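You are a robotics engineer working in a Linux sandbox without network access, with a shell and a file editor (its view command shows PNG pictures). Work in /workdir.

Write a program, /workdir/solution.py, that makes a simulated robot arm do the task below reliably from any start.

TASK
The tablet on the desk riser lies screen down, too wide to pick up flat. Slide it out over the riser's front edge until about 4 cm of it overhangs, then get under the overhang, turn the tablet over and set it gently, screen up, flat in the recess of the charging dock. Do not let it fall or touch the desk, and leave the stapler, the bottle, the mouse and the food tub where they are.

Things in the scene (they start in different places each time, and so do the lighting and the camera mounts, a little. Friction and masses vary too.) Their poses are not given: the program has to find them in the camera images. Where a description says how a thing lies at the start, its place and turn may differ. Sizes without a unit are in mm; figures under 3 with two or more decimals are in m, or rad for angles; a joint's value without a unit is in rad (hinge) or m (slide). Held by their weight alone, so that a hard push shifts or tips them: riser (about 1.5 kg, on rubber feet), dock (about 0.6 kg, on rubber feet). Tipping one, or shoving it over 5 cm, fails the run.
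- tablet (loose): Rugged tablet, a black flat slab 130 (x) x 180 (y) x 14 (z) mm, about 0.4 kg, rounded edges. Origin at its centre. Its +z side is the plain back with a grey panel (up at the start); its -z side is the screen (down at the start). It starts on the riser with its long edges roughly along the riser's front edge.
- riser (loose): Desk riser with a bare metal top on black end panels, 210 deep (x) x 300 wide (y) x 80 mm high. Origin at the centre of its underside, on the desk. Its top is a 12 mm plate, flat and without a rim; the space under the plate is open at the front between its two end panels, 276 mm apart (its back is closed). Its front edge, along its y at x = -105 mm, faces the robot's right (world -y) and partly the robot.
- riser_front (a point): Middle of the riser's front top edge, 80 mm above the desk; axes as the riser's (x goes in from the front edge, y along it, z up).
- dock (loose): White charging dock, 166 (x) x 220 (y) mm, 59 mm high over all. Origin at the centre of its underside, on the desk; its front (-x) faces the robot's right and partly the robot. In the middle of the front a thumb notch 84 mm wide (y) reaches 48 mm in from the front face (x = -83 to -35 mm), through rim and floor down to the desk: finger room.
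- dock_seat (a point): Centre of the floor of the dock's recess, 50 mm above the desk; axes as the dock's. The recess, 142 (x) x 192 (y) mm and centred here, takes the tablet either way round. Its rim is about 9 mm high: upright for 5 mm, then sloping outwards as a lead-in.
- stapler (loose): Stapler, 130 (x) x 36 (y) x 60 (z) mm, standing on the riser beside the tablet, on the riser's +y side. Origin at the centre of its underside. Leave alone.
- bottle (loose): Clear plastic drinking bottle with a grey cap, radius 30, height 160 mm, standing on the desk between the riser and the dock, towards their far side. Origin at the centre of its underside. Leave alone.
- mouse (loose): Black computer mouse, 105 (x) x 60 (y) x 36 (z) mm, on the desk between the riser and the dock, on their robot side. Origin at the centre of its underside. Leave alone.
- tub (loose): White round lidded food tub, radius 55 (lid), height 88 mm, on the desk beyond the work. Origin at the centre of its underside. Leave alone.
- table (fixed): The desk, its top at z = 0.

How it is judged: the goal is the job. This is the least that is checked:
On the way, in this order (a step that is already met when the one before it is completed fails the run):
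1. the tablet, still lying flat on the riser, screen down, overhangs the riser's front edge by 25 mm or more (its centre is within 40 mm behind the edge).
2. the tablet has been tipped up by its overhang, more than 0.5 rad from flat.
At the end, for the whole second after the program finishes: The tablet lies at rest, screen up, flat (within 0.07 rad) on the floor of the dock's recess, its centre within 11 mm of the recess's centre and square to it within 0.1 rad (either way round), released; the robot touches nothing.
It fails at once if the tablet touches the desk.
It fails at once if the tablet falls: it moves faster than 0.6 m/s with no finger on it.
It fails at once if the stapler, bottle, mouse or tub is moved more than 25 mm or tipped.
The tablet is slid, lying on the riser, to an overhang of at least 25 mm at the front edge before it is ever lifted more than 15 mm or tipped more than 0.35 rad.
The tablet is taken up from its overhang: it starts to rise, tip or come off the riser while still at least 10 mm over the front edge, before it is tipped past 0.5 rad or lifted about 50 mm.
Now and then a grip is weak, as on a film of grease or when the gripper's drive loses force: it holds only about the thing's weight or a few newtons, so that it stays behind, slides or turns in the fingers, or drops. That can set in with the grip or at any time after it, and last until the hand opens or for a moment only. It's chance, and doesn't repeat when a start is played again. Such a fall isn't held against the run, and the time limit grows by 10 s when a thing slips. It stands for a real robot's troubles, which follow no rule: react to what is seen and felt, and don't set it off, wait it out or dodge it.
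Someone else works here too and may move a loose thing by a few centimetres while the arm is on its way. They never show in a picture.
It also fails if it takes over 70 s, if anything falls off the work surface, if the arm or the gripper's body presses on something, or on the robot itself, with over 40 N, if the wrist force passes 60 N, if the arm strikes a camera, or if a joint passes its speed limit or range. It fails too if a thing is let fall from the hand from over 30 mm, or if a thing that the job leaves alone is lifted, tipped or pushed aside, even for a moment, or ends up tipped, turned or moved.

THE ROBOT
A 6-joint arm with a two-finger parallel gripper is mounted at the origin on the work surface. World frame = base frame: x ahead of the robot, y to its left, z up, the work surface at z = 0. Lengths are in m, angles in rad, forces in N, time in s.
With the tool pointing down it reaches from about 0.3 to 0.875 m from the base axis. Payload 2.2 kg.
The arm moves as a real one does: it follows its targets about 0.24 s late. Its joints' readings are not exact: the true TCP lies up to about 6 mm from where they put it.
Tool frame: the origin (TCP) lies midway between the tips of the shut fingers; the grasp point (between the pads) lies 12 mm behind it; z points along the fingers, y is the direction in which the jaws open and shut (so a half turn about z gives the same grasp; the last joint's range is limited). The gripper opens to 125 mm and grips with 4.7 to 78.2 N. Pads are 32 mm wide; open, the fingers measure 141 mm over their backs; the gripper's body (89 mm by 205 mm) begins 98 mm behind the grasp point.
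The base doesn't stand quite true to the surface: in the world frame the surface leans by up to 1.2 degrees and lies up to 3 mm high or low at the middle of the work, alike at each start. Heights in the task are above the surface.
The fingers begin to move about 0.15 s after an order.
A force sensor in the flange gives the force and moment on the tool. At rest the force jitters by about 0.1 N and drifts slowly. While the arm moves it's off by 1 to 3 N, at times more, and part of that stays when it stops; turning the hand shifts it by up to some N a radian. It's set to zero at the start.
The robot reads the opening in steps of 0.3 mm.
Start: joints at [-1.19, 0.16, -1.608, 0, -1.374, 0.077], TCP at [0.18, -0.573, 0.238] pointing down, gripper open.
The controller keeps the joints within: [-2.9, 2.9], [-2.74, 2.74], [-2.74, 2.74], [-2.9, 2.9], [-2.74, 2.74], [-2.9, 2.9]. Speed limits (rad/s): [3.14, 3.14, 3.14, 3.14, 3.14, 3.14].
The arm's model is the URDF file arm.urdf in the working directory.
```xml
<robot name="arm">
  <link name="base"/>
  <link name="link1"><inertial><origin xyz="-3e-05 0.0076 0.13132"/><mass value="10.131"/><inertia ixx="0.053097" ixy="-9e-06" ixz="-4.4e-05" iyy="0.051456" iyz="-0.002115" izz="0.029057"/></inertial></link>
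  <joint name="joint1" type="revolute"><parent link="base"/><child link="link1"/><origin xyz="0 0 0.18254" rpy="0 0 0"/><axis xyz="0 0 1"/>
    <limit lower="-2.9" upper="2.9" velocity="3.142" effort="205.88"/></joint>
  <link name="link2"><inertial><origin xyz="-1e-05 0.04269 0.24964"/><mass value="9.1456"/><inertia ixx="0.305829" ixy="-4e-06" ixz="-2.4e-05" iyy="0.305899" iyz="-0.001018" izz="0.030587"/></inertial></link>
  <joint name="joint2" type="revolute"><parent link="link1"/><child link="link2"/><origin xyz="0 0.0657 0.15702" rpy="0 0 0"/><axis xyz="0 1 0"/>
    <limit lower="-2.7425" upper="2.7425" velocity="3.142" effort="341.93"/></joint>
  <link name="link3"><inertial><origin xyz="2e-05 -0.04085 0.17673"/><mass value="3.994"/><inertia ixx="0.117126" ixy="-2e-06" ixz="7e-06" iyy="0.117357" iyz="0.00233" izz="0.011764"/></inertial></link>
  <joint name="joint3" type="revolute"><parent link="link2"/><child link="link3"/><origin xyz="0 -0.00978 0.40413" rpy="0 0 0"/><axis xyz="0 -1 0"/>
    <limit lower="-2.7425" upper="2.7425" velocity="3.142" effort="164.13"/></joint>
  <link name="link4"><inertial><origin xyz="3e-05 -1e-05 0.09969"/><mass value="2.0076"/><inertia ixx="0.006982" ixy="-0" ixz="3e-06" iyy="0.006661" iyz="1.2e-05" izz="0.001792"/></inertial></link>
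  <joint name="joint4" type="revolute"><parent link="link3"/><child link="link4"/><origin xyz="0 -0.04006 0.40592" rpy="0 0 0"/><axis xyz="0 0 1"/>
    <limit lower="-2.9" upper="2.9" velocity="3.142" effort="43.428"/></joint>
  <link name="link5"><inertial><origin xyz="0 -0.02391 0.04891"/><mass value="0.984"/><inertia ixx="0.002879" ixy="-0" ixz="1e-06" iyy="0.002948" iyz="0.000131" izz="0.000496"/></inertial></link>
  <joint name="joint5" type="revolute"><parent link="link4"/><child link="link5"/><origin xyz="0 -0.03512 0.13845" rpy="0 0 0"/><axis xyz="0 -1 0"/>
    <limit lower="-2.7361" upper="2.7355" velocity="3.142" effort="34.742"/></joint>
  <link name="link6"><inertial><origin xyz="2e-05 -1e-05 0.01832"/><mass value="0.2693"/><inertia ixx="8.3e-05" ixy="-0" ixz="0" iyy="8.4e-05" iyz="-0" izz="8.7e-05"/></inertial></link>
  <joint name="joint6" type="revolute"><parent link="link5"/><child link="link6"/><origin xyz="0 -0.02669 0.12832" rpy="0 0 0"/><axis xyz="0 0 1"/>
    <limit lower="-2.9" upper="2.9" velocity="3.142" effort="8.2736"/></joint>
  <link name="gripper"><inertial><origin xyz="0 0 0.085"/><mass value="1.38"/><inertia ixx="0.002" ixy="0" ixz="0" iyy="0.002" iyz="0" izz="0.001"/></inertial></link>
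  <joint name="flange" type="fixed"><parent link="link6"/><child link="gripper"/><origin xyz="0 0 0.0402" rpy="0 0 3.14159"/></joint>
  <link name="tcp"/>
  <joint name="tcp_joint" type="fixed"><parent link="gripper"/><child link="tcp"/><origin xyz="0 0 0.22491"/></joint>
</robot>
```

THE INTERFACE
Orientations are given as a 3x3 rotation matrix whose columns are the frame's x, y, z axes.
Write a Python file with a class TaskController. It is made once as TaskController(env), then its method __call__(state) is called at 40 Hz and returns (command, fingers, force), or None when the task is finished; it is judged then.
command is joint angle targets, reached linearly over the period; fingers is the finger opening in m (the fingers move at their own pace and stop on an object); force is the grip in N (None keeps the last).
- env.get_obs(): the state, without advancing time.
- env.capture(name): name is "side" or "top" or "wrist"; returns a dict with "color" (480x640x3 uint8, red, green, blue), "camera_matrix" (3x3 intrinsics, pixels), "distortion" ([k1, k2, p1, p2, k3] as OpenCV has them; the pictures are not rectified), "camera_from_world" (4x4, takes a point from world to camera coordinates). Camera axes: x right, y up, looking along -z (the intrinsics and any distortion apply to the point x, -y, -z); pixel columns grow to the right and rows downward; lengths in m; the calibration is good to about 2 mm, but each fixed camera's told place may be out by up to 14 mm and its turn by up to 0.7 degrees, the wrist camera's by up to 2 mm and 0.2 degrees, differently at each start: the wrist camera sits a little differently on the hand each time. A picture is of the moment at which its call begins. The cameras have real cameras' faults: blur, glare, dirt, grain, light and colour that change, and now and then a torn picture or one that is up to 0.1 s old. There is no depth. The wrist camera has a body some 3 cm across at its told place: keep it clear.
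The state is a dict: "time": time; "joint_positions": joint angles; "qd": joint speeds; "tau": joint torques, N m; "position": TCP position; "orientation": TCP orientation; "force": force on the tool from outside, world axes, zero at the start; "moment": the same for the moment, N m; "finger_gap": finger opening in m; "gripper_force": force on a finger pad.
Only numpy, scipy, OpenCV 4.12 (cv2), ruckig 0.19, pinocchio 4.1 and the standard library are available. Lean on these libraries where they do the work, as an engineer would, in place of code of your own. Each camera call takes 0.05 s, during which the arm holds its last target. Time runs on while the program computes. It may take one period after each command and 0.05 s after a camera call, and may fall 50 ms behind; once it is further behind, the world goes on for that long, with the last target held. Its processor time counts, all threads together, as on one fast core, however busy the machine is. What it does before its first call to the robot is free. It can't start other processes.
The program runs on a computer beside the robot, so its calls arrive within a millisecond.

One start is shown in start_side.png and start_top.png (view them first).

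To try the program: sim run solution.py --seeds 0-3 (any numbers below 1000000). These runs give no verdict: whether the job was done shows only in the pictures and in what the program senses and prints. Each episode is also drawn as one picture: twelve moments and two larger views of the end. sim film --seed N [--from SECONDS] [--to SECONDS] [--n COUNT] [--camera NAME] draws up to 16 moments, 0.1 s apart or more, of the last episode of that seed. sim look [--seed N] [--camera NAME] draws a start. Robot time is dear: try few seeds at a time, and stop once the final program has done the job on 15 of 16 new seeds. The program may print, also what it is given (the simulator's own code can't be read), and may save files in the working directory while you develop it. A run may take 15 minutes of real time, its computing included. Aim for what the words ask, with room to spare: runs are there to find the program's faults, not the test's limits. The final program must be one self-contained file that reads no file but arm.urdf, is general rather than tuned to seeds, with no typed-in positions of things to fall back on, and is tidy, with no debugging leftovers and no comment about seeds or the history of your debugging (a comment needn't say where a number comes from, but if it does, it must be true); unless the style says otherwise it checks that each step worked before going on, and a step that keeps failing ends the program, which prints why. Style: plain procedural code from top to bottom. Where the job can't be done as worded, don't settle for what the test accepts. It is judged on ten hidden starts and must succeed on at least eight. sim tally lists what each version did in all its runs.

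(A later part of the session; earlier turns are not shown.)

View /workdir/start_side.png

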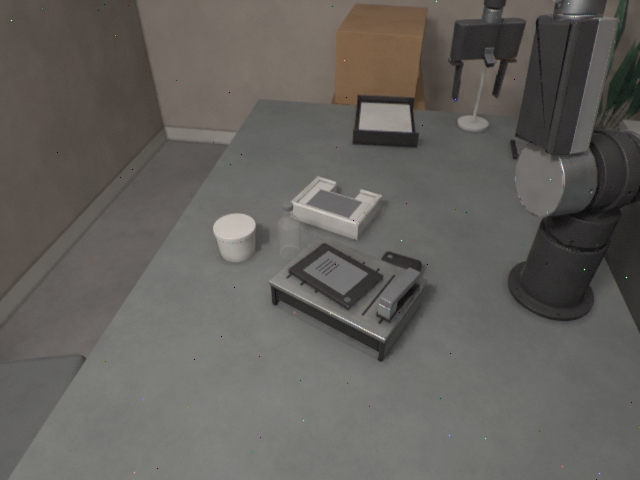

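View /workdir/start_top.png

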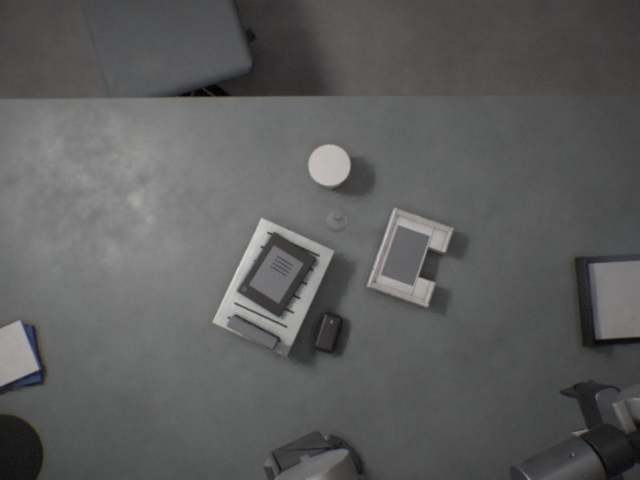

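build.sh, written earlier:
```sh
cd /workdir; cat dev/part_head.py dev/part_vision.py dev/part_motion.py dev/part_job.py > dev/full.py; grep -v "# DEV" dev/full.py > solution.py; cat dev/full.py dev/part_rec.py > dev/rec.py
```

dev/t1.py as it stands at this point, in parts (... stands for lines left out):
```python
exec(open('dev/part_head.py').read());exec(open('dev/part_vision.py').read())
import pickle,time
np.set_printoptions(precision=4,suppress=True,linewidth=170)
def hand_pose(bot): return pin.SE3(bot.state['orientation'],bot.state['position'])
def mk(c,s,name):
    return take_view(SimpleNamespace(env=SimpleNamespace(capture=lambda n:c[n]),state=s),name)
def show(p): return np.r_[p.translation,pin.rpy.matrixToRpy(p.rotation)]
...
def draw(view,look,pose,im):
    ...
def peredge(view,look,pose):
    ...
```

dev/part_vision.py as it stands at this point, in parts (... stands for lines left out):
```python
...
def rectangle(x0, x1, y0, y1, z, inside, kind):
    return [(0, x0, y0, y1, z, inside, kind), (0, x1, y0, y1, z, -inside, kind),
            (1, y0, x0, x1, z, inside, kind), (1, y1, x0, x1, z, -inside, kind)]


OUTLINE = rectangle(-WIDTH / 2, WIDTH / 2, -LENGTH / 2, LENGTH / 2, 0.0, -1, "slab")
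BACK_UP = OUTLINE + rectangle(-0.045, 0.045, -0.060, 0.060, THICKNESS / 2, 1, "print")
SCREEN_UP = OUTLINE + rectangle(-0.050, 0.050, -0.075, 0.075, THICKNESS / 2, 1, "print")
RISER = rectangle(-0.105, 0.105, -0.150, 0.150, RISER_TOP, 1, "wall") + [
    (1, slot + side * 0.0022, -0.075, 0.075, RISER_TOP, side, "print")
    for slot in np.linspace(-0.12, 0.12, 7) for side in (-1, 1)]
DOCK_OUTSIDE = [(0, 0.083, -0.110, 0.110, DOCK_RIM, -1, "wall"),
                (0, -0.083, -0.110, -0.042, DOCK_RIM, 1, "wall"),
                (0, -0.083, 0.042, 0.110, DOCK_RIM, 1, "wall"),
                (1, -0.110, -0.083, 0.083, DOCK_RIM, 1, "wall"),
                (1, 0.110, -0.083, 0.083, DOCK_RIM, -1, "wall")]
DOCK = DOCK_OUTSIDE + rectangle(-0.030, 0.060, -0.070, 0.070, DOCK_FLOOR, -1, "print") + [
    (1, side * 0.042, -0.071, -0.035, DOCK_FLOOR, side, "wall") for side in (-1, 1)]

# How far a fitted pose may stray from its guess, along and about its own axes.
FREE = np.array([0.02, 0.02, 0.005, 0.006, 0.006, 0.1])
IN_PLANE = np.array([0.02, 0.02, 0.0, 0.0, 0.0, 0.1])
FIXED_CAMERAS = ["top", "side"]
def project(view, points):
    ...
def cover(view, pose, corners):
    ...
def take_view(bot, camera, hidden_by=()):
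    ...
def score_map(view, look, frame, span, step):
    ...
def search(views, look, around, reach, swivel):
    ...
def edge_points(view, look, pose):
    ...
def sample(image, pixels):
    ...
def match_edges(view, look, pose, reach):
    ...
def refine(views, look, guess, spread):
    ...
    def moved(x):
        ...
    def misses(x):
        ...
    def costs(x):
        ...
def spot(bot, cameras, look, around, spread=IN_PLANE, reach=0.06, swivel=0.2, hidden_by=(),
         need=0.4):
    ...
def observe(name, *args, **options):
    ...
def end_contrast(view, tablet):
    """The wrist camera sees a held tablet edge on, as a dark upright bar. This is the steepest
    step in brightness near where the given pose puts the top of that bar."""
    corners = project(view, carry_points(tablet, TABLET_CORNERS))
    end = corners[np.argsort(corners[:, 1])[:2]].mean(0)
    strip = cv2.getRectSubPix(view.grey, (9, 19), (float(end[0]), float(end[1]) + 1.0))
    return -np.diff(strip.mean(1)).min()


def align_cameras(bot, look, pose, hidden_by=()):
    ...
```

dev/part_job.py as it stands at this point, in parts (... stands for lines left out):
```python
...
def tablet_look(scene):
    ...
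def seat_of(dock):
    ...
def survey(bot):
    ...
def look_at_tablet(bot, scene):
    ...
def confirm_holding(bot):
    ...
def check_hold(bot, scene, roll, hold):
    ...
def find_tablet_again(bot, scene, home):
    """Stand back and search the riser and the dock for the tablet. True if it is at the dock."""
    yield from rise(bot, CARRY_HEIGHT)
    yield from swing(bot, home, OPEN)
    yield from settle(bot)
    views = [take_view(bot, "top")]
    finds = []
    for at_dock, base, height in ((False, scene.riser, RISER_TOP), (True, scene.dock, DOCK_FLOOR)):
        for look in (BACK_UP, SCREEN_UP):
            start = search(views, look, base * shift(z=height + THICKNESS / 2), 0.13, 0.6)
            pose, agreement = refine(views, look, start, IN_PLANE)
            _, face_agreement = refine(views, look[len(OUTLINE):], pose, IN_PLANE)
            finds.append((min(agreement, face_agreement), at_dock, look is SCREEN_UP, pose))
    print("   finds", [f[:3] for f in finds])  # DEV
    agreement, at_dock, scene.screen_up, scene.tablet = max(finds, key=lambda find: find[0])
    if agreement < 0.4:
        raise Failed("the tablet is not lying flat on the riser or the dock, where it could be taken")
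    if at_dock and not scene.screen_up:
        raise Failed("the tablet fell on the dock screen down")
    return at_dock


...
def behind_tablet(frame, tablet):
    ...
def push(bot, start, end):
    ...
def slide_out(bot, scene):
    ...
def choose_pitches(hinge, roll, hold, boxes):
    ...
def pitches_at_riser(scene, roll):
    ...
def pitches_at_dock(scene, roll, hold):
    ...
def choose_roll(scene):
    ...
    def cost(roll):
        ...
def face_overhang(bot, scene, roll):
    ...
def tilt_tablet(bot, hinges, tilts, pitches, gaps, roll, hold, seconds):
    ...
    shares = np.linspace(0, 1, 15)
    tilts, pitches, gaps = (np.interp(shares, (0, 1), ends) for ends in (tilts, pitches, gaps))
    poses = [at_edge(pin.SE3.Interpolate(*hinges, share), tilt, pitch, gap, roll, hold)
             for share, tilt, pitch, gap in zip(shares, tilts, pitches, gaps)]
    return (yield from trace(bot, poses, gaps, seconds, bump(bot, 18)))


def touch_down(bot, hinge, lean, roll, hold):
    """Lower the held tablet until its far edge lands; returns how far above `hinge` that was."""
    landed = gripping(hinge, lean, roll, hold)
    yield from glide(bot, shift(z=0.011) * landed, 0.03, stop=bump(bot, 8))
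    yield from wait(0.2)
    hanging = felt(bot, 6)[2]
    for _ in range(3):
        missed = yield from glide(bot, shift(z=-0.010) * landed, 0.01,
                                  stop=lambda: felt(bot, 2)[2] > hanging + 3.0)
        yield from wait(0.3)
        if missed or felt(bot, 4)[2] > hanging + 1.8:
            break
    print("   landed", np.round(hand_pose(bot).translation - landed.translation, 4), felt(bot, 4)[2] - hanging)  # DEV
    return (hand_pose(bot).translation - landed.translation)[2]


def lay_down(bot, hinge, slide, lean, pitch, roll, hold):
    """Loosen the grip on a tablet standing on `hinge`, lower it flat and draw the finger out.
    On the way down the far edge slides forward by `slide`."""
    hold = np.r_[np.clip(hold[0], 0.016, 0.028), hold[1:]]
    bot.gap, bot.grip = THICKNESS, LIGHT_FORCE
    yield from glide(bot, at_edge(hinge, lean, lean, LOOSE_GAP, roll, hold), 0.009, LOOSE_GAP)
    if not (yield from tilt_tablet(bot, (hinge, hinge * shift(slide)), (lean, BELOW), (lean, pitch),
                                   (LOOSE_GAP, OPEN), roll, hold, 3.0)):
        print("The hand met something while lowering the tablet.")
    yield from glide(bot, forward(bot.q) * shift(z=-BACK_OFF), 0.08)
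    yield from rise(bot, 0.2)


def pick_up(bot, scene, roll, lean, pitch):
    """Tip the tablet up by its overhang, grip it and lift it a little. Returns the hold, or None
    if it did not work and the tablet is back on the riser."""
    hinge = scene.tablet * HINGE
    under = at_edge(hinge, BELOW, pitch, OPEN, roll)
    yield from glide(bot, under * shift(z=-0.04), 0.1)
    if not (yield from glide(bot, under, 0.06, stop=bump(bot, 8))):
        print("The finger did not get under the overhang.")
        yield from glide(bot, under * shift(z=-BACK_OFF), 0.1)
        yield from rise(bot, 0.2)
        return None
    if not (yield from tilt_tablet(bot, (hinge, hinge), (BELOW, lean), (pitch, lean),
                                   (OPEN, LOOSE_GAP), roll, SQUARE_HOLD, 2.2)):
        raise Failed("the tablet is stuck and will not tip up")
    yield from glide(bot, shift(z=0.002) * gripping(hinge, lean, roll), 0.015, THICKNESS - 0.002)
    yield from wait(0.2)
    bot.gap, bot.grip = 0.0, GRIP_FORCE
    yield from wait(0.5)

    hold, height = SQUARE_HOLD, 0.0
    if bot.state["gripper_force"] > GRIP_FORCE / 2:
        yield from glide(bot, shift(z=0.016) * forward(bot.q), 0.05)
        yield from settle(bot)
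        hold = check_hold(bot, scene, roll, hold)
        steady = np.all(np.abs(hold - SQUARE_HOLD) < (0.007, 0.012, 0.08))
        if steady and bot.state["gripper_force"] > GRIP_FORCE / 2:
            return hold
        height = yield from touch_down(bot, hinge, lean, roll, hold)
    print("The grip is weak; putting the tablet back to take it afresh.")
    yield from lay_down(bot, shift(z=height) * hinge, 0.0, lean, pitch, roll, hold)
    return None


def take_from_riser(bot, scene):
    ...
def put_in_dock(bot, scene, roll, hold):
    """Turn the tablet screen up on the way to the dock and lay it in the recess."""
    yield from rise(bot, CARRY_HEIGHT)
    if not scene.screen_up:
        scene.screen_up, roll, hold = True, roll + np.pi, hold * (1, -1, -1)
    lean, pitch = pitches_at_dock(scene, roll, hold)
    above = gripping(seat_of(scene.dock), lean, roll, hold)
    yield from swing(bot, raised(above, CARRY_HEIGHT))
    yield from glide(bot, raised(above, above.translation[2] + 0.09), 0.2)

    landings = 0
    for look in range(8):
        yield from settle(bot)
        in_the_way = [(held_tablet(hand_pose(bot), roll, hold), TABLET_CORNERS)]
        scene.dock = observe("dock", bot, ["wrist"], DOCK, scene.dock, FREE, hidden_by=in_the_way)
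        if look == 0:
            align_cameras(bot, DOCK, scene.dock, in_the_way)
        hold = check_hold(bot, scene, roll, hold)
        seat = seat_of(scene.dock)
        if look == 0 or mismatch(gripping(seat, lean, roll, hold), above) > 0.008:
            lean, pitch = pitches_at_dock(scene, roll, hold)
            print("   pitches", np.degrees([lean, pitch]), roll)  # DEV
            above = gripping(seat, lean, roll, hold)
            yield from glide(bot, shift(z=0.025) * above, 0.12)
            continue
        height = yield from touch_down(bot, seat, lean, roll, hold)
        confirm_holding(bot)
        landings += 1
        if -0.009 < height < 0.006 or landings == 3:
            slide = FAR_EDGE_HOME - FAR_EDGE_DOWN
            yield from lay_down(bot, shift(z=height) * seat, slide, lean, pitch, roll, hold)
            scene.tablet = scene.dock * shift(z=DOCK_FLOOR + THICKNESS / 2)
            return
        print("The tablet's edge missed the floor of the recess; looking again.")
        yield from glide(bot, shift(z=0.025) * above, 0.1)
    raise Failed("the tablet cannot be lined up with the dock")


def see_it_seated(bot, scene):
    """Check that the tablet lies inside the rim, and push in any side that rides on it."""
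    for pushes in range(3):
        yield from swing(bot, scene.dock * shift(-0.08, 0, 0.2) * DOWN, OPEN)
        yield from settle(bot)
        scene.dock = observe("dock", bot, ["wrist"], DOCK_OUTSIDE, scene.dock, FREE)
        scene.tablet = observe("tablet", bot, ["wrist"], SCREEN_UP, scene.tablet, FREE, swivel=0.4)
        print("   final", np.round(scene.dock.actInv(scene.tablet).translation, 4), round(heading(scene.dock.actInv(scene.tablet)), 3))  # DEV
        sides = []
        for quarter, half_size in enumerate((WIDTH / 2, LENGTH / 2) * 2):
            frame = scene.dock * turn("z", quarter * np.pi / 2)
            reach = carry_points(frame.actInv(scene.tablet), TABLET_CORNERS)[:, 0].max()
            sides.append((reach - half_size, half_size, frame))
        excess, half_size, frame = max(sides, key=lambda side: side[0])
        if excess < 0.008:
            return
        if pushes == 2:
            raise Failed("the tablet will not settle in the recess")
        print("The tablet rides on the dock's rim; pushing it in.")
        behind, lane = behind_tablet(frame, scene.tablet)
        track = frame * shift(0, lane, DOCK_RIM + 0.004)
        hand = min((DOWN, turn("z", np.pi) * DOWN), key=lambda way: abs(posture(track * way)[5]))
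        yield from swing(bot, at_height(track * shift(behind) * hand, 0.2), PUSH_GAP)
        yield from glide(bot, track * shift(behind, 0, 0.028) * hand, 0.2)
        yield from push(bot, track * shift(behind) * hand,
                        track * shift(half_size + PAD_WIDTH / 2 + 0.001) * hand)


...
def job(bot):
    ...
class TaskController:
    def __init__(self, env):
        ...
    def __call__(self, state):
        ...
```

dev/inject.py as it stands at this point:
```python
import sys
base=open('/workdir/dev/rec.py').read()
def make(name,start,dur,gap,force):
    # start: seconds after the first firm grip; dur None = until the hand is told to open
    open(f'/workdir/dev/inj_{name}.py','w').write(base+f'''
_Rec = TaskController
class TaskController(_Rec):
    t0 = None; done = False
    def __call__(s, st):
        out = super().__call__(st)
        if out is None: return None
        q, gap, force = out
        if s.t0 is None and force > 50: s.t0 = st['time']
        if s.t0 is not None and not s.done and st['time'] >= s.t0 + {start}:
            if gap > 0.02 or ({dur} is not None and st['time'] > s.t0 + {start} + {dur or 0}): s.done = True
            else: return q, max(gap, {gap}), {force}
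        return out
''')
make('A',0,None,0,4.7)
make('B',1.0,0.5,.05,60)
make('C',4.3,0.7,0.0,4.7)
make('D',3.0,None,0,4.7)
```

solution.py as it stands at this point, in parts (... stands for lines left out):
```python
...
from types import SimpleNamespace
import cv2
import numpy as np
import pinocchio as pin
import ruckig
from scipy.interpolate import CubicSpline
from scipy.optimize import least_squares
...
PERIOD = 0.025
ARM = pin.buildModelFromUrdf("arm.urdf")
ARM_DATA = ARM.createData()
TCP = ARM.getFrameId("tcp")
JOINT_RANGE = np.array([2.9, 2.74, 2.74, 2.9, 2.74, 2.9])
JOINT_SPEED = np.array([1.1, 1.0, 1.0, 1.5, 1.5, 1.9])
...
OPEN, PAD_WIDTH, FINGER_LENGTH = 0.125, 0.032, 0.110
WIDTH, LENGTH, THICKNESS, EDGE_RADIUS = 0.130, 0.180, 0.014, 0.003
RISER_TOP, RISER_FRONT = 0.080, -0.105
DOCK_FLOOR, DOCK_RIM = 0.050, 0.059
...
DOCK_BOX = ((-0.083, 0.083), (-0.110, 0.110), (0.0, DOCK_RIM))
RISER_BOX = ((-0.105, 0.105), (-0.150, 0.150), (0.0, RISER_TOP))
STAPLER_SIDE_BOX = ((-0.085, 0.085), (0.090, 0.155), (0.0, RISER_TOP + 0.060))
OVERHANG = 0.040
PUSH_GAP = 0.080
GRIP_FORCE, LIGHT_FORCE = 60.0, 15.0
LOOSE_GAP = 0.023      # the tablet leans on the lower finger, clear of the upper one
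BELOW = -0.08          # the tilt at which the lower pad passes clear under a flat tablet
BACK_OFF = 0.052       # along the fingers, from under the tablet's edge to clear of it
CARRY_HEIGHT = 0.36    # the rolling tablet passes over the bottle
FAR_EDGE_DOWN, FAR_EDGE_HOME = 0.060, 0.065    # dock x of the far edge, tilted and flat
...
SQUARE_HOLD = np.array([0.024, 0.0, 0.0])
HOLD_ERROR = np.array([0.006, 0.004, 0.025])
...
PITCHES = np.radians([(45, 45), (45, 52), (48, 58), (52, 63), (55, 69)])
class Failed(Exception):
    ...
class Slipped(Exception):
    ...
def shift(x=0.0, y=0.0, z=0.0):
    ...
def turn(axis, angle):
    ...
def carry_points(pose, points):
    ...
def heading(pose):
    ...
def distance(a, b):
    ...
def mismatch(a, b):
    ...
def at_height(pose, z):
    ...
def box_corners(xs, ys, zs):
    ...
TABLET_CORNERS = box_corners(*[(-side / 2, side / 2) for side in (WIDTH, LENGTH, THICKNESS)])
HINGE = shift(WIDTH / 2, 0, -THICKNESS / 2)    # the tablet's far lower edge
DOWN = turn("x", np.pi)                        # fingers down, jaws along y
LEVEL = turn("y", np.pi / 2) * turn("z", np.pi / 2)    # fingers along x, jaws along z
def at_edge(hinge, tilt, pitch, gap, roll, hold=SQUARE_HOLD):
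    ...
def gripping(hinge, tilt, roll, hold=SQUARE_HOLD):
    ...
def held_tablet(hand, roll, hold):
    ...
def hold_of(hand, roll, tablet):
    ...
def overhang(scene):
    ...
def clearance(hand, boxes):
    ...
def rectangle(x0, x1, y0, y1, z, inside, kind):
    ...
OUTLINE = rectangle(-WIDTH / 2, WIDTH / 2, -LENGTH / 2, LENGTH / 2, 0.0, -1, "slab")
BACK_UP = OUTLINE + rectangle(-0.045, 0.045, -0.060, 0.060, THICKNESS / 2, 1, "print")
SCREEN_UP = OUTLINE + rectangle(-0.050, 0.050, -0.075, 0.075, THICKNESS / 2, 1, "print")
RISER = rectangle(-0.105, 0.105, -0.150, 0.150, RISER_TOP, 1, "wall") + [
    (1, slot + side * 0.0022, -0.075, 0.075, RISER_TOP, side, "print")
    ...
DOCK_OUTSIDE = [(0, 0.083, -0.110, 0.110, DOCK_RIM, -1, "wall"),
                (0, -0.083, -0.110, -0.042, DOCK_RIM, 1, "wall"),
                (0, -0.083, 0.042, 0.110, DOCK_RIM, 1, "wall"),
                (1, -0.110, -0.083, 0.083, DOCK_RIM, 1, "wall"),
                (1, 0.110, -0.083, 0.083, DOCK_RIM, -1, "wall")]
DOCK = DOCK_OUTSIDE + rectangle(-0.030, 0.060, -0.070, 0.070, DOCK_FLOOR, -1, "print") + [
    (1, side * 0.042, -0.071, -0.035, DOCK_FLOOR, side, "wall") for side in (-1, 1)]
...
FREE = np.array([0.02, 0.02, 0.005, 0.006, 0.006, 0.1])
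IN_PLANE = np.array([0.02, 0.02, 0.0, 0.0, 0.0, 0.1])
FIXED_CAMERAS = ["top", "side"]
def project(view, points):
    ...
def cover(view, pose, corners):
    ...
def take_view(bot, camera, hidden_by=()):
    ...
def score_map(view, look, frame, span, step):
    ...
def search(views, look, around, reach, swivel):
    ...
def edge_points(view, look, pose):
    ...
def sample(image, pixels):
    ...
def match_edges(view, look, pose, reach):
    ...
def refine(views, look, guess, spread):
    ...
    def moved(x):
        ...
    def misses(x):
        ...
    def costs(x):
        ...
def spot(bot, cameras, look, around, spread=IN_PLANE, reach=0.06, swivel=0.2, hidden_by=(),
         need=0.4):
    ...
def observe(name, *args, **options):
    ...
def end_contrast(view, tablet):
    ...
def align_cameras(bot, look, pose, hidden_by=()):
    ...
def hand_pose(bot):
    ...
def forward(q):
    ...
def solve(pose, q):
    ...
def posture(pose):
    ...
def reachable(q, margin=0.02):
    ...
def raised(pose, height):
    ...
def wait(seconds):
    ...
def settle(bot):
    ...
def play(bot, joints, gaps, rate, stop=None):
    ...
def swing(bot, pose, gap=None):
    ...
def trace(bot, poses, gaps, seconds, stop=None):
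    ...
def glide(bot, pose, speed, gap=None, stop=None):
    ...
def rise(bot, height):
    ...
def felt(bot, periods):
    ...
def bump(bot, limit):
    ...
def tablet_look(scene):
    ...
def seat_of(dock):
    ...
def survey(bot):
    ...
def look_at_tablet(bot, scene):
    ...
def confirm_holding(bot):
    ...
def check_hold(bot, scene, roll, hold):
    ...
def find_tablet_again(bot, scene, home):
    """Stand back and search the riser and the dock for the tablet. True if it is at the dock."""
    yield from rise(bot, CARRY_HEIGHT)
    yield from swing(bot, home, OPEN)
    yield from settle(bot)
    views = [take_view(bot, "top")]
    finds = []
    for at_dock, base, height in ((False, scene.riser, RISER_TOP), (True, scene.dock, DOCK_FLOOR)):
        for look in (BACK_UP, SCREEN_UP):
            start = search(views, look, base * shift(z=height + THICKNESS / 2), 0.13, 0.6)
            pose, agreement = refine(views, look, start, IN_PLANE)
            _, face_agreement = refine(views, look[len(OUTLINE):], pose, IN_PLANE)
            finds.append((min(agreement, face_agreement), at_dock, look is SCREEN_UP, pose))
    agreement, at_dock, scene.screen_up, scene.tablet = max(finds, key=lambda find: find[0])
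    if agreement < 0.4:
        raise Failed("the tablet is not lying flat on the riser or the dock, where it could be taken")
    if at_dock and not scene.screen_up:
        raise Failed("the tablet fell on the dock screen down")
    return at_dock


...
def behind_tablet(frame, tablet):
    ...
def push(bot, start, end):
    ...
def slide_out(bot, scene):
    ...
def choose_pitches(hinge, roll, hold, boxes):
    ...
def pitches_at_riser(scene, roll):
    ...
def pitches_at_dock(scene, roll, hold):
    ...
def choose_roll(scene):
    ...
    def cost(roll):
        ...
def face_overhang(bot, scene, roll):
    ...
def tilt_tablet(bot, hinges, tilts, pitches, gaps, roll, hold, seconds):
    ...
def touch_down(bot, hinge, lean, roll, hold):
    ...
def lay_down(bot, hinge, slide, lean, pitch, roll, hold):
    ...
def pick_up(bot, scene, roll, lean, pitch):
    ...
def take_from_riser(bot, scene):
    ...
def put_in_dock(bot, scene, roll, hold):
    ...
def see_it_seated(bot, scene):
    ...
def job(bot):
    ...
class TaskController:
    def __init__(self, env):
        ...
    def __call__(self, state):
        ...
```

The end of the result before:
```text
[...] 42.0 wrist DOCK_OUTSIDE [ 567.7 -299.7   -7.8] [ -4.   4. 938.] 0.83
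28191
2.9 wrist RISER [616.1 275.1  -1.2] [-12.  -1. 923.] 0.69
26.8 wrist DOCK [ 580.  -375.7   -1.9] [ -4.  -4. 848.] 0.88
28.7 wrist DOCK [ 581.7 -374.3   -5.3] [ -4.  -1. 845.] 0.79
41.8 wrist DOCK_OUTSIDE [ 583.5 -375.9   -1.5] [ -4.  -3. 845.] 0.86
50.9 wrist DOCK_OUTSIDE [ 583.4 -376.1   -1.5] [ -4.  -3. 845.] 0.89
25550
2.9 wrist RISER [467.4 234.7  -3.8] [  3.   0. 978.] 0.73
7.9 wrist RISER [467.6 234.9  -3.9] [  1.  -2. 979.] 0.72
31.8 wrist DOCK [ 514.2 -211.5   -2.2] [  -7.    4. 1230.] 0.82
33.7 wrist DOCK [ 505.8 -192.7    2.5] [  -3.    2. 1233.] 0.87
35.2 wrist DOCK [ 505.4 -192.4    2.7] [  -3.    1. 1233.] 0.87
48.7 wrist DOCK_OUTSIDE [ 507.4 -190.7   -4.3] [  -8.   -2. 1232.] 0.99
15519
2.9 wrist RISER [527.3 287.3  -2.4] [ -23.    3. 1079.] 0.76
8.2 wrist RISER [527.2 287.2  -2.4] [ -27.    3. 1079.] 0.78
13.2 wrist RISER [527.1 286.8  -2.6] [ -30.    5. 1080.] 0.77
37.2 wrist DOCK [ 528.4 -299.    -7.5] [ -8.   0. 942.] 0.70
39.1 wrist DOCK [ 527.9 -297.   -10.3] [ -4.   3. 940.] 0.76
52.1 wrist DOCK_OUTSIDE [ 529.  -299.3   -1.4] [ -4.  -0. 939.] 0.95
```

```bash
cd /workdir; python3 - <<'E'
s=open('dev/part_vision.py').read()
s=s.replace('''    step in brightness near where the given pose puts the top of that bar."""
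    corners = project(view, carry_points(tablet, TABLET_CORNERS))
    end = corners[np.argsort(corners[:, 1])[:2]].mean(0)
''','''    step in brightness near where the given pose puts the top of that bar."""
    corners = np.array([[-WIDTH / 2, side * LENGTH / 2, 0.0] for side in (-1, 1)])
    end = min(project(view, carry_points(tablet, corners)), key=lambda pixel: pixel[1])
''').replace("(9, 19), (float(end[0]), float(end[1]) + 1.0))","(9, 21), (float(end[0]), float(end[1])))").replace("return -np.diff(strip.mean(1)).min()","return np.abs(np.diff(strip.mean(1))).max()")
s=s.replace('''DOCK = DOCK_OUTSIDE + rectangle(-0.030, 0.060, -0.070, 0.070, DOCK_FLOOR, -1, "print") + [''','''DOCK_PAD = rectangle(-0.030, 0.060, -0.070, 0.070, DOCK_FLOOR, -1, "print")
DOCK = DOCK_OUTSIDE + DOCK_PAD + [''')
open('dev/part_vision.py','w').write(s)

s=open('dev/part_job.py').read()
a=s.index("def touch_down");b=s.index("def lay_down")
s=s[:a]+'''def touch_down(bot, hinge, lean, roll, hold):
    """Advance the held tablet in its own plane until its far edge lands at about `hinge`, and
    return where it did. Errors in the grip's depth and in the wrist camera's range lie along
    this way, so the touch takes them out."""
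    def with_edge_at(height):
        return gripping(hinge * shift(-height / np.tan(lean), 0, height), lean, roll, hold)

    yield from glide(bot, with_edge_at(0.011), 0.03, stop=bump(bot, 8))
    yield from wait(0.2)
    hanging = felt(bot, 6)[2]
    for _ in range(3):
        missed = yield from glide(bot, with_edge_at(-0.009), 0.013,
                                  stop=lambda: felt(bot, 2)[2] > hanging + 3.0)
        yield from wait(0.3)
        if missed or felt(bot, 4)[2] > hanging + 1.8:
            break
    print("   landed", np.round(hand_pose(bot).translation - with_edge_at(0).translation, 4), felt(bot, 4)[2] - hanging)  # DEV
    return shift(*(hand_pose(bot).translation - with_edge_at(0).translation)) * hinge


'''+s[b:]
s=s.replace("hold, height = SQUARE_HOLD, 0.0","hold = SQUARE_HOLD").replace("height = yield from touch_down(bot, hinge, lean, roll, hold)","hinge = yield from touch_down(bot, hinge, lean, roll, hold)").replace("lay_down(bot, shift(z=height) * hinge, 0.0","lay_down(bot, hinge, 0.0")
s=s.replace("height = yield from touch_down(bot, seat,","hinge = yield from touch_down(bot, seat,")
s=s.replace("if -0.009 < height < 0.006 or landings == 3:","if -0.008 < seat.actInv(hinge).translation[2] < 0.0065 or landings == 2:").replace("lay_down(bot, shift(z=height) * seat, slide","lay_down(bot, hinge, slide")
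s=s.replace('''        scene.dock = observe("dock", bot, ["wrist"], DOCK, scene.dock, FREE, hidden_by=in_the_way)
''','''        # Only the first, higher look shows enough of the dock to give its height.
        scene.dock = observe("dock", bot, ["wrist"], DOCK, scene.dock,
                             IN_PLANE if look else FREE, hidden_by=in_the_way)
''')
s=s.replace('''        scene.tablet = observe("tablet", bot, ["wrist"], SCREEN_UP''','''        if refine([take_view(bot, "wrist")], DOCK_PAD, scene.dock, FREE)[1] > 0.7:
            raise Failed("the dock is empty; the tablet has fallen beside it")
        scene.tablet = observe("tablet", bot, ["wrist"], SCREEN_UP''')
open('dev/part_job.py','w').write(s)
s=open('dev/inject.py').read()
s=s.replace("({dur} is not None and st['time'] > s.t0 + {start} + {dur or 0})","st['time'] > s.t0 + {start} + {dur or 99}")
s+='''make('E',1.0,1.2,.125,60)
'''
s=s.replace("if gap > 0.02 or","if (gap > 0.02 and {dur is None}) or")
open('dev/inject.py','w').write(s)
E
sh dev/build.sh; python3 dev/inject.py; sim run dev/inj_C.py --seeds 201,205;  sim run dev/inj_E.py --seeds 207
```

```text
seed 201: ran (44.16 s, 0.18 s of it while the program computed)
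  peaks (forces smoothed over 0.04 s; joint_speed as a share of its limit): {'wrist_N': 4.09, 'joint_speed': 0.61}
  printed:
       pitches [45. 45.] 3.141592653589793
       overhang 0.0392
       hold [ 0.0229 -0.0006  0.0006] 22.1 21.3
       hold [ 0.0207  0.0001 -0.3362] 10.2 9.9
       pitches [45. 45.] 6.283185307179586
       hold [ 0.0219  0.0011 -0.3424] 12.2 11.9
       landed [ 0.0007 -0.0009  0.0025] 4.839542256426764
       final [ 0.0038 -0.003   0.0584] 0.001
    The tablet lies screen up in the dock.
    log 6168
seed 205: ran (54.46 s, 0.18 s of it while the program computed)
  peaks (forces smoothed over 0.04 s; joint_speed as a share of its limit): {'wrist_N': 27.52, 'joint_speed': 0.61}; upsets: ['dock was moved 21 mm at 27.0 s']
  printed:
       pitches [45. 45.] 3.141592653589793
       overhang 0.0375
       hold [ 0.023  -0.0009 -0.0003] 38.6 37.5
       hold [ 0.0028 -0.0237 -0.4329] 24.3 4.5
       pitches [45. 45.] 6.283185307179586
       hold [ 0.0091 -0.0189 -0.4304] 1.2 7.6
       hold [ 0.0091 -0.0191 -0.4294] 1.2 7.6
    The cameras do not show the hold; going by the finger gap.
       landed [ 0.0022  0.0009 -0.0005] 3.392494734058301
    The hand met something while lowering the tablet.
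       final [ 0.0032 -0.0243  0.0635] 0.003
    The tablet rides on the dock's rim; pushing it in.
       final [ 0.0036 -0.0028  0.0593] 0.002
    The tablet lies screen up in the dock.
    log 28191
seed 201 drawn, picture: /workdir/pics/film_34_201.png
seed 205 drawn, picture: /workdir/pics/film_34_205.png
2 run
seed 207: ran (63.88 s, 0.28 s of it while the program computed)
  peaks (forces smoothed over 0.04 s; joint_speed as a share of its limit): {'wrist_N': 9.14, 'joint_speed': 0.6}; upsets: ['dock was moved 16 mm at 1.4 s']
  printed:
       pitches [45. 45.] 3.141592653589793
       overhang 0.0349
    The cameras do not show the hold; going by the finger gap.
       landed [-0.0045 -0.0094  0.0121] 5.511800424926779
    The grip is weak; putting the tablet back to take it afresh.
       pitches [45. 45.] 3.141592653589793
       overhang 0.0302
       hold [ 0.0228 -0.0001 -0.0043] 25.7 24.8
       hold [0.0173 0.0012 0.0043] 36.5 36.3
       pitches [45. 45.] 6.283185307179586
       hold [0.0179 0.0014 0.0087] 37.1 37.0
       landed [0.0009 0.0009 0.0009] 4.977428196300795
       final [0.0014 0.0003 0.0623] 0.002
    The tablet lies screen up in the dock.
    log 15519
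seed 207 drawn, picture: /workdir/pics/film_35_207.png
1 run
```

```bash
cd /workdir; python3 - <<'E'
s=open('dev/part_job.py').read()
s=s.replace('''    yield from rise(bot, CARRY_HEIGHT)
    if not scene.screen_up:''','''    yield from rise(bot, CARRY_HEIGHT)
    confirm_holding(bot)
    if not scene.screen_up:''')
s=s.replace('''raised(above, CARRY_HEIGHT))
''','''raised(above, CARRY_HEIGHT))
    confirm_holding(bot)
''')
open('dev/part_job.py','w').write(s)
E
echo "make('F',2.35,0.55,.05,60)" >> dev/inject.py
sh dev/build.sh; python3 dev/inject.py; sim run dev/inj_F.py --seeds 200,1
```

```text
seed 200: ran (69.84 s, 0.42 s of it while the program computed)
  peaks (forces smoothed over 0.04 s; joint_speed as a share of its limit): {'wrist_N': 4.53, 'joint_speed': 0.6}
  printed:
       pitches [45. 45.] 3.141592653589793
       overhang 0.0385
       hold [ 0.0231 -0.0012 -0.0002] 15.4 15.6
    The tablet slipped: the hand is empty.
       finds [(np.float64(0.9917355371900827), False, False), (np.float64(0.33620689655172414), False, True), (np.float64(0.5), True, False), (np.float64(0.3473282442748092), True, True)]
       pitches [45. 45.] 3.141592653589793
       overhang 0.0402
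       hold [ 0.0232 -0.0012  0.0004] 19.1 18.9
       hold [ 0.0193 -0.0013 -0.0013] 16.5 16.1
       pitches [45. 45.] 6.283185307179586
       hold [ 0.0199 -0.0004 -0.0011] 30.6 29.8
       landed [ 0.0003 -0.0007  0.0025] 4.542801474430236
       final [ 0.0037 -0.0015  0.0568] 0.003
    The tablet lies screen up in the dock.
    log 4627
seed 1: ran (70.03 s, 0.4 s of it while the program computed)
  peaks (forces smoothed over 0.04 s; joint_speed as a share of its limit): {'wrist_N': 6.35, 'joint_speed': 0.61}
  printed:
       pitches [45. 45.] 0.0
       overhang 0.039
       hold [ 0.0236  0.0003 -0.0028] 18.3 17.5
    The tablet slipped: the hand is empty.
       finds [(np.float64(0.9752066115702479), False, False), (np.float64(0.27586206896551724), False, True), (np.float64(0.4132231404958678), True, False), (np.float64(0.31679389312977096), True, True)]
       pitches [45. 45.] 0.0
       overhang 0.0398
       hold [ 0.0235  0.0001 -0.0035] 20.5 20.6
       hold [ 0.0226 -0.0005  0.0016] 24.9 26.9
       pitches [45. 45.] 3.141592653589793
       hold [ 0.0232 -0.0007  0.0004] 23.4 22.1
       landed [ 0.0019  0.0022 -0.0001] 3.7985429232712096
       final [ 0.0042 -0.0003  0.0582] -0.002
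    The tablet lies screen up in the dock.
    log 34456
seed 1 drawn, picture: /workdir/pics/film_37_1.png
seed 200 drawn, picture: /workdir/pics/film_37_200.png
2 run
```

```bash
cd /workdir; sed -i 's/    if agreement < 0.4:/    if agreement < 0.55:/' dev/part_job.py; sh dev/build.sh; sed -n '/# -* motion/,$p' solution.py; awk 'length>104' solution.py; wc -l solution.py
```

```text
# ---------------------------------------------------------------- motion

def hand_pose(bot):
    return forward(np.array(bot.state["joint_positions"]))


def forward(q):
    pin.framesForwardKinematics(ARM, ARM_DATA, q)
    return ARM_DATA.oMf[TCP].copy()


def solve(pose, q):
    """Joint angles for a pose, by damped Newton steps from `q`; NaN if there are none."""
    for _ in range(60):
        error = pin.log6(forward(q).actInv(pose)).vector
        if np.abs(error).max() < 1e-5:
            return q
        jacobian = pin.computeFrameJacobian(ARM, ARM_DATA, q, TCP)
        change = jacobian.T @ np.linalg.solve(jacobian @ jacobian.T + 1e-6 * np.eye(6), error)
        q = q + change * min(1.0, 0.3 / np.abs(change).max())
    return q * np.nan


def posture(pose):
    """Joint angles for a pose with the elbow up and the wrist bent down."""
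    x, y, _ = pose.act(np.array([0.0, 0.0, -0.39]))
    q = np.array([np.arctan2(y, x), 0.1, -1.9, 0.0, -1.1, 0.0])
    twist = forward(q).rotation.T @ pose.rotation
    q[5] = np.arctan2(twist[1, 0] - twist[0, 1], twist[0, 0] + twist[1, 1])
    q = solve(pose, q)
    q[5] = (q[5] + np.pi) % (2 * np.pi) - np.pi
    return q


def reachable(q, margin=0.02):
    return bool(np.all(np.abs(q) < JOINT_RANGE - margin))


def raised(pose, height):
    """The pose lifted to a height, and rolled as far as it takes to keep the last joint in range."""
    q = solve(at_height(pose, max(height, pose.translation[2])), posture(pose))
    q[5] = np.clip(q[5], -2.8, 2.8)
    return forward(q)


def wait(seconds):
    for _ in range(round(seconds / PERIOD)):
        yield


def settle(bot):
    """Wait until the lagging arm has come to rest."""
    yield from wait(0.35)
    for _ in range(20):
        if np.abs(bot.state["qd"]).max() < 0.01:
            return
        yield


def play(bot, joints, gaps, rate, stop=None):
    """Run smoothly through evenly spaced joint angles and finger gaps, at up to `rate` paths a
    second. If `stop()` turns true, halt where the arm is and return False."""
    if not reachable(joints):
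        raise Failed("a move would leave the arm's range")
    knots = np.linspace(0, 1, len(joints))
    path = CubicSpline(knots, np.c_[joints, gaps])
    rate = min(rate, 2.5, 1 / np.max(np.abs(path(knots, 1)[:, :6]) / JOINT_SPEED + 1e-9))
    task, timing = ruckig.InputParameter(1), ruckig.Trajectory(1)
    task.target_position, task.max_velocity = [1.0], [rate]
    task.max_acceleration, task.max_jerk = [3 * rate], [20 * rate]
    ruckig.Ruckig(1).calculate(task, timing)
    for time in np.arange(PERIOD, timing.duration + PERIOD, PERIOD):
        point = path(timing.at_time(min(time, timing.duration))[0][0])
        bot.q, bot.gap = point[:6], point[6]
        yield
        if stop and stop():
            bot.q = np.array(bot.state["joint_positions"])
            return False
    return True


def swing(bot, pose, gap=None):
    """Move in joint space; for long moves above everything on the desk."""
    gaps = [bot.gap, bot.gap if gap is None else gap]
    yield from play(bot, np.array([bot.q, posture(pose)]), gaps, np.inf)


def trace(bot, poses, gaps, seconds, stop=None):
    """Move the hand through a list of poses, the first of which is where it is."""
    joints = [bot.q]
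    for pose in poses[1:]:
        joints.append(solve(pose, joints[-1]))
    return (yield from play(bot, np.array(joints), gaps, 1 / max(seconds, 1e-3), stop))


def glide(bot, pose, speed, gap=None, stop=None):
    """Move the hand in a straight line."""
    start = forward(bot.q)
    poses = [pin.SE3.Interpolate(start, pose, share) for share in np.linspace(0, 1, 9)]
    gaps = np.linspace(bot.gap, bot.gap if gap is None else gap, 9)
    return (yield from trace(bot, poses, gaps, distance(start, pose) / speed, stop))


def rise(bot, height):
    yield from glide(bot, raised(forward(bot.q), height), 0.22)


def felt(bot, periods):
    return np.mean(bot.forces[-periods:], 0)


def bump(bot, limit):
    """A stop condition: the force on the hand has changed by more than `limit` from now."""
    before = felt(bot, 6)
    return lambda: np.linalg.norm(felt(bot, 2) - before) > limit


# ---------------------------------------------------------------- looking at the scene

def tablet_look(scene):
    return SCREEN_UP if scene.screen_up else BACK_UP


def seat_of(dock):
    """Where the tablet's far edge is set down."""
    return dock * shift(FAR_EDGE_DOWN, 0, DOCK_FLOOR)


def survey(bot):
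    """Search the desk from above; the fronts face the robot's right and partly the robot."""
    desk = shift(0.55) * turn("z", np.pi / 3)
    on_riser = shift(z=RISER_TOP + THICKNESS / 2)
    tablet = observe("tablet", bot, ["top"], BACK_UP, desk * on_riser, reach=0.5, swivel=0.68)
    riser = observe("riser", bot, ["top"], RISER, tablet * on_riser.inverse(), reach=0.1,
                    swivel=0.32, hidden_by=[(tablet, TABLET_CORNERS)])
    dock = observe("dock", bot, ["top"], DOCK, desk, reach=0.5, swivel=0.56,
                   hidden_by=[(riser, box_corners(*RISER_BOX))])
    return SimpleNamespace(tablet=tablet, riser=riser, dock=dock, screen_up=False)


def look_at_tablet(bot, scene):
    """Place the tablet with the wrist camera; returns how far it is from where it was thought to be."""
    yield from settle(bot)
    before = scene.tablet
    scene.tablet = observe("tablet", bot, ["wrist"], tablet_look(scene), before, FREE, swivel=0.32)
    return mismatch(scene.tablet, before)


def confirm_holding(bot):
    if bot.state["finger_gap"] < 0.7 * THICKNESS:
        raise Slipped("the hand is empty")


def check_hold(bot, scene, roll, hold):
    """See how the tablet sits in the hand. The fixed cameras measure it; a change is believed if
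    it is beyond their error and the wrist camera does not speak against it."""
    confirm_holding(bot)
    hand = hand_pose(bot)
    expected = held_tablet(hand, roll, hold)
    error = HOLD_ERROR if bot.aligned else 3 * HOLD_ERROR
    wrist = take_view(bot, "wrist")
    for reach, swivel in ((0.06, 0.8), (0.012, 0.08)):
        seen = spot(bot, bot.aligned or FIXED_CAMERAS, tablet_look(scene), expected,
                    reach=reach, swivel=swivel)
        if seen is None:
            continue
        now = hold_of(hand, roll, seen)
        if 0.0 < now[0] < 0.05 and end_contrast(wrist, seen) > 0.5 * end_contrast(wrist, expected):
            return np.where(np.abs(now - hold) > error, now, hold)
    print("The cameras do not show the hold; going by the finger gap.")
    return hold


def find_tablet_again(bot, scene, home):
    """Stand back and search the riser and the dock for the tablet. True if it is at the dock."""
    yield from rise(bot, CARRY_HEIGHT)
    yield from swing(bot, home, OPEN)
    yield from settle(bot)
    views = [take_view(bot, "top")]
    finds = []
    for at_dock, base, height in ((False, scene.riser, RISER_TOP), (True, scene.dock, DOCK_FLOOR)):
        for look in (BACK_UP, SCREEN_UP):
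            start = search(views, look, base * shift(z=height + THICKNESS / 2), 0.13, 0.6)
            pose, agreement = refine(views, look, start, IN_PLANE)
            _, face_agreement = refine(views, look[len(OUTLINE):], pose, IN_PLANE)
            finds.append((min(agreement, face_agreement), at_dock, look is SCREEN_UP, pose))
    agreement, at_dock, scene.screen_up, scene.tablet = max(finds, key=lambda find: find[0])
    if agreement < 0.55:
        raise Failed("the tablet is not lying flat on the riser or the dock, where it could be taken")
    if at_dock and not scene.screen_up:
        raise Failed("the tablet fell on the dock screen down")
    return at_dock


# ---------------------------------------------------------------- handling the tablet

def behind_tablet(frame, tablet):
    """The place in `frame` from which the fingertips start a push in its -x direction."""
    place = frame.actInv(tablet)
    corners = carry_points(place, TABLET_CORNERS)
    return corners[:, 0].max() + PAD_WIDTH / 2 + 0.006, place.translation[1]


def push(bot, start, end):
    """Lower the fingertips to `start`, push along to `end` and come up. False if it met a knock."""
    clear = yield from glide(bot, start, 0.04, stop=bump(bot, 8))
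    if clear:
        yield from wait(0.2)
        clear = yield from glide(bot, end, 0.06, stop=bump(bot, 14))
        yield from wait(0.25)
        back = start.translation - end.translation
        yield from glide(bot, shift(*(0.008 * back / np.linalg.norm(back))) * forward(bot.q), 0.1)
    yield from rise(bot, 0.2)
    return clear


def slide_out(bot, scene):
    """Push the tablet square and over the riser's front edge."""
    for _ in range(4):
        _, lane = behind_tablet(scene.riser, scene.tablet)
        yield from swing(bot, scene.riser * shift(-0.10, lane, 0.22) * DOWN, OPEN)
        yield from look_at_tablet(bot, scene)
        scene.riser = observe("riser", bot, ["wrist"], RISER, scene.riser, FREE,
                              hidden_by=[(scene.tablet, TABLET_CORNERS)])
        behind, lane = behind_tablet(scene.riser, scene.tablet)
        end = RISER_FRONT - OVERHANG + WIDTH + PAD_WIDTH / 2
        if behind < end + 0.003:
            return
        track = scene.riser * shift(0, lane, RISER_TOP + 0.006)
        yield from glide(bot, track * shift(behind - 0.18, 0, 0.04) * DOWN, 0.25, PUSH_GAP)
        if (yield from look_at_tablet(bot, scene)) > 0.008:
            print("The tablet has been moved; looking again.")
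            yield from rise(bot, 0.2)
            continue
        yield from glide(bot, track * shift(behind, 0, 0.022) * DOWN, 0.25)
        yield from wait(0.3)
        if (yield from push(bot, track * shift(behind) * DOWN, track * shift(end) * DOWN)):
            scene.tablet = scene.riser * shift(end - PAD_WIDTH / 2, lane, RISER_TOP) * HINGE.inverse()
            return
        print("The fingers met something while pushing; looking again.")
    raise Failed("the tablet cannot be pushed to the riser's edge")


def choose_pitches(hinge, roll, hold, boxes):
    """The flattest pitches at which the arm reaches and the hand clears the boxes, or else the
    steepest at which it reaches."""
    fallback = PITCHES[-1]
    for lean, pitch in PITCHES:
        under = at_edge(hinge, BELOW, pitch, OPEN, roll, hold)
        poses = [under, under * shift(z=-BACK_OFF), gripping(hinge, lean, roll, hold)]
        if all(reachable(posture(pose), 0.1) for pose in poses):
            if all(clearance(pose, boxes) > 0.015 for pose in poses):
                return lean, pitch
            fallback = lean, pitch
    return fallback


def pitches_at_riser(scene, roll):
    return choose_pitches(scene.tablet * HINGE, roll, SQUARE_HOLD, [(scene.dock, DOCK_BOX)])


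def pitches_at_dock(scene, roll, hold):
    boxes = [(scene.riser, RISER_BOX), (scene.riser, STAPLER_SIDE_BOX)]
    return choose_pitches(seat_of(scene.dock), roll, hold, boxes)


def choose_roll(scene):
    """The way up for the hand at the riser that suits the last joint there and, turned over if
    need be, at the dock."""
    def cost(roll):
        dock_roll = roll if scene.screen_up else roll + np.pi
        ends = [(scene.tablet * HINGE, roll, pitches_at_riser(scene, roll)),
                (seat_of(scene.dock), dock_roll, pitches_at_dock(scene, dock_roll, SQUARE_HOLD))]
        twist = max(abs(posture(gripping(hinge, lean, way))[5]) for hinge, way, (lean, _) in ends)
        return twist + 3 * sum(pitch for _, _, (_, pitch) in ends)

    return min((0.0, np.pi), key=cost)


def face_overhang(bot, scene, roll):
    """Bring the open hand in front of the overhang and look. Returns the pitches to use."""
    lean, pitch = pitches_at_riser(scene, roll)
    for attempt in range(3):
        ready = at_edge(scene.tablet * HINGE, BELOW, pitch, OPEN, roll) * shift(z=-BACK_OFF)
        if attempt == 0:
            yield from swing(bot, raised(ready, ready.translation[2] + 0.05), OPEN)
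        yield from glide(bot, ready, 0.15)
        if (yield from look_at_tablet(bot, scene)) < 0.015:
            break
    align_cameras(bot, tablet_look(scene), scene.tablet)
    if "top" in bot.aligned:
        riser = spot(bot, ["top"], RISER, scene.riser, swivel=0.12,
                     hidden_by=[(scene.tablet, TABLET_CORNERS)])
        scene.riser = scene.riser if riser is None else riser
    return lean, pitch


def tilt_tablet(bot, hinges, tilts, pitches, gaps, roll, hold, seconds):
    """Swing the tablet about its far edge on the lower finger. The lists hold (from, to)."""
    shares = np.linspace(0, 1, 15)
    tilts, pitches, gaps = (np.interp(shares, (0, 1), ends) for ends in (tilts, pitches, gaps))
    poses = [at_edge(pin.SE3.Interpolate(*hinges, share), tilt, pitch, gap, roll, hold)
             for share, tilt, pitch, gap in zip(shares, tilts, pitches, gaps)]
    return (yield from trace(bot, poses, gaps, seconds, bump(bot, 18)))


def touch_down(bot, hinge, lean, roll, hold):
    """Advance the held tablet in its own plane until its far edge lands at about `hinge`, and
    return where it did. Errors in the grip's depth and in the wrist camera's range lie along
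    this way, so the touch takes them out."""
    def with_edge_at(height):
        return gripping(hinge * shift(-height / np.tan(lean), 0, height), lean, roll, hold)

    yield from glide(bot, with_edge_at(0.011), 0.03, stop=bump(bot, 8))
    yield from wait(0.2)
    hanging = felt(bot, 6)[2]
    for _ in range(3):
        missed = yield from glide(bot, with_edge_at(-0.009), 0.013,
                                  stop=lambda: felt(bot, 2)[2] > hanging + 3.0)
        yield from wait(0.3)
        if missed or felt(bot, 4)[2] > hanging + 1.8:
            break
    return shift(*(hand_pose(bot).translation - with_edge_at(0).translation)) * hinge


def lay_down(bot, hinge, slide, lean, pitch, roll, hold):
    """Loosen the grip on a tablet standing on `hinge`, lower it flat and draw the finger out.
    On the way down the far edge slides forward by `slide`."""
    hold = np.r_[np.clip(hold[0], 0.016, 0.028), hold[1:]]
    bot.gap, bot.grip = THICKNESS, LIGHT_FORCE
    yield from glide(bot, at_edge(hinge, lean, lean, LOOSE_GAP, roll, hold), 0.009, LOOSE_GAP)
    if not (yield from tilt_tablet(bot, (hinge, hinge * shift(slide)), (lean, BELOW), (lean, pitch),
                                   (LOOSE_GAP, OPEN), roll, hold, 3.0)):
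        print("The hand met something while lowering the tablet.")
    yield from glide(bot, forward(bot.q) * shift(z=-BACK_OFF), 0.08)
    yield from rise(bot, 0.2)


def pick_up(bot, scene, roll, lean, pitch):
    """Tip the tablet up by its overhang, grip it and lift it a little. Returns the hold, or None
    if it did not work and the tablet is back on the riser."""
    hinge = scene.tablet * HINGE
    under = at_edge(hinge, BELOW, pitch, OPEN, roll)
    yield from glide(bot, under * shift(z=-0.04), 0.1)
    if not (yield from glide(bot, under, 0.06, stop=bump(bot, 8))):
        print("The finger did not get under the overhang.")
        yield from glide(bot, under * shift(z=-BACK_OFF), 0.1)
        yield from rise(bot, 0.2)
        return None
    if not (yield from tilt_tablet(bot, (hinge, hinge), (BELOW, lean), (pitch, lean),
                                   (OPEN, LOOSE_GAP), roll, SQUARE_HOLD, 2.2)):
        raise Failed("the tablet is stuck and will not tip up")
    yield from glide(bot, shift(z=0.002) * gripping(hinge, lean, roll), 0.015, THICKNESS - 0.002)
    yield from wait(0.2)
    bot.gap, bot.grip = 0.0, GRIP_FORCE
    yield from wait(0.5)

    hold = SQUARE_HOLD
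    if bot.state["gripper_force"] > GRIP_FORCE / 2:
        yield from glide(bot, shift(z=0.016) * forward(bot.q), 0.05)
        yield from settle(bot)
        hold = check_hold(bot, scene, roll, hold)
        steady = np.all(np.abs(hold - SQUARE_HOLD) < (0.007, 0.012, 0.08))
        if steady and bot.state["gripper_force"] > GRIP_FORCE / 2:
            return hold
        hinge = yield from touch_down(bot, hinge, lean, roll, hold)
    print("The grip is weak; putting the tablet back to take it afresh.")
    yield from lay_down(bot, hinge, 0.0, lean, pitch, roll, hold)
    return None


def take_from_riser(bot, scene):
    """Slide the tablet out and pick it up. Returns the hand's roll and the hold."""
    yield from slide_out(bot, scene)
    for _ in range(4):
        roll = choose_roll(scene)
        lean, pitch = yield from face_overhang(bot, scene, roll)
        if overhang(scene) < 0.030:
            print("The overhang is too short; pushing again.")
            yield from rise(bot, 0.22)
            yield from slide_out(bot, scene)
            continue
        hold = yield from pick_up(bot, scene, roll, lean, pitch)
        if hold is not None:
            return roll, hold
    raise Failed("the tablet cannot be picked up")


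def put_in_dock(bot, scene, roll, hold):
    """Turn the tablet screen up on the way to the dock and lay it in the recess."""
    yield from rise(bot, CARRY_HEIGHT)
    confirm_holding(bot)
    if not scene.screen_up:
        scene.screen_up, roll, hold = True, roll + np.pi, hold * (1, -1, -1)
    lean, pitch = pitches_at_dock(scene, roll, hold)
    above = gripping(seat_of(scene.dock), lean, roll, hold)
    yield from swing(bot, raised(above, CARRY_HEIGHT))
    confirm_holding(bot)
    yield from glide(bot, raised(above, above.translation[2] + 0.09), 0.2)

    landings = 0
    for look in range(8):
        yield from settle(bot)
        in_the_way = [(held_tablet(hand_pose(bot), roll, hold), TABLET_CORNERS)]
        # Only the first, higher look shows enough of the dock to give its height.
        scene.dock = observe("dock", bot, ["wrist"], DOCK, scene.dock,
                             IN_PLANE if look else FREE, hidden_by=in_the_way)
        if look == 0:
            align_cameras(bot, DOCK, scene.dock, in_the_way)
        hold = check_hold(bot, scene, roll, hold)
        seat = seat_of(scene.dock)
        if look == 0 or mismatch(gripping(seat, lean, roll, hold), above) > 0.008:
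            lean, pitch = pitches_at_dock(scene, roll, hold)
            above = gripping(seat, lean, roll, hold)
            yield from glide(bot, shift(z=0.025) * above, 0.12)
            continue
        hinge = yield from touch_down(bot, seat, lean, roll, hold)
        confirm_holding(bot)
        landings += 1
        if -0.008 < seat.actInv(hinge).translation[2] < 0.0065 or landings == 2:
            slide = FAR_EDGE_HOME - FAR_EDGE_DOWN
            yield from lay_down(bot, hinge, slide, lean, pitch, roll, hold)
            scene.tablet = scene.dock * shift(z=DOCK_FLOOR + THICKNESS / 2)
            return
        print("The tablet's edge missed the floor of the recess; looking again.")
        yield from glide(bot, shift(z=0.025) * above, 0.1)
    raise Failed("the tablet cannot be lined up with the dock")


def see_it_seated(bot, scene):
    """Check that the tablet lies inside the rim, and push in any side that rides on it."""
    for pushes in range(3):
        yield from swing(bot, scene.dock * shift(-0.08, 0, 0.2) * DOWN, OPEN)
        yield from settle(bot)
        scene.dock = observe("dock", bot, ["wrist"], DOCK_OUTSIDE, scene.dock, FREE)
        if refine([take_view(bot, "wrist")], DOCK_PAD, scene.dock, FREE)[1] > 0.7:
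            raise Failed("the dock is empty; the tablet has fallen beside it")
        scene.tablet = observe("tablet", bot, ["wrist"], SCREEN_UP, scene.tablet, FREE, swivel=0.4)
        sides = []
        for quarter, half_size in enumerate((WIDTH / 2, LENGTH / 2) * 2):
            frame = scene.dock * turn("z", quarter * np.pi / 2)
            reach = carry_points(frame.actInv(scene.tablet), TABLET_CORNERS)[:, 0].max()
            sides.append((reach - half_size, half_size, frame))
        excess, half_size, frame = max(sides, key=lambda side: side[0])
        if excess < 0.008:
            return
        if pushes == 2:
            raise Failed("the tablet will not settle in the recess")
        print("The tablet rides on the dock's rim; pushing it in.")
        behind, lane = behind_tablet(frame, scene.tablet)
        track = frame * shift(0, lane, DOCK_RIM + 0.004)
        hand = min((DOWN, turn("z", np.pi) * DOWN), key=lambda way: abs(posture(track * way)[5]))
        yield from swing(bot, at_height(track * shift(behind) * hand, 0.2), PUSH_GAP)
        yield from glide(bot, track * shift(behind, 0, 0.028) * hand, 0.2)
        yield from push(bot, track * shift(behind) * hand,
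                        track * shift(half_size + PAD_WIDTH / 2 + 0.001) * hand)


# ---------------------------------------------------------------- the job

def job(bot):
    home = hand_pose(bot)
    scene = survey(bot)
    for _ in range(3):
        try:
            roll, hold = yield from take_from_riser(bot, scene)
            yield from put_in_dock(bot, scene, roll, hold)
            break
        except Slipped as reason:
            print(f"The tablet slipped: {reason}.")
            if (yield from find_tablet_again(bot, scene, home)):
                break
    else:
        raise Failed("the tablet keeps slipping out of the hand")
    yield from see_it_seated(bot, scene)
    print("The tablet lies screen up in the dock.")


class TaskController:
    def __init__(self, env):
        self.bot = SimpleNamespace(
            env=env, state=None, q=None, gap=OPEN, grip=LIGHT_FORCE, forces=[], aligned=[],
            camera_fix={camera: shift() for camera in FIXED_CAMERAS + ["wrist"]})
        self.steps = job(self.bot)

    def __call__(self, state):
        bot = self.bot
        bot.state = state
        bot.forces.append(np.array(state["force"]))
        if bot.q is None:
            bot.q = np.array(state["joint_positions"])
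        try:
            next(self.steps)
        except StopIteration:
            return None
        except Failed as reason:
            print(f"Stopped: {reason}.")
            return None
        return bot.q, float(np.clip(bot.gap, 0.0, OPEN)), bot.grip
872 solution.py
```

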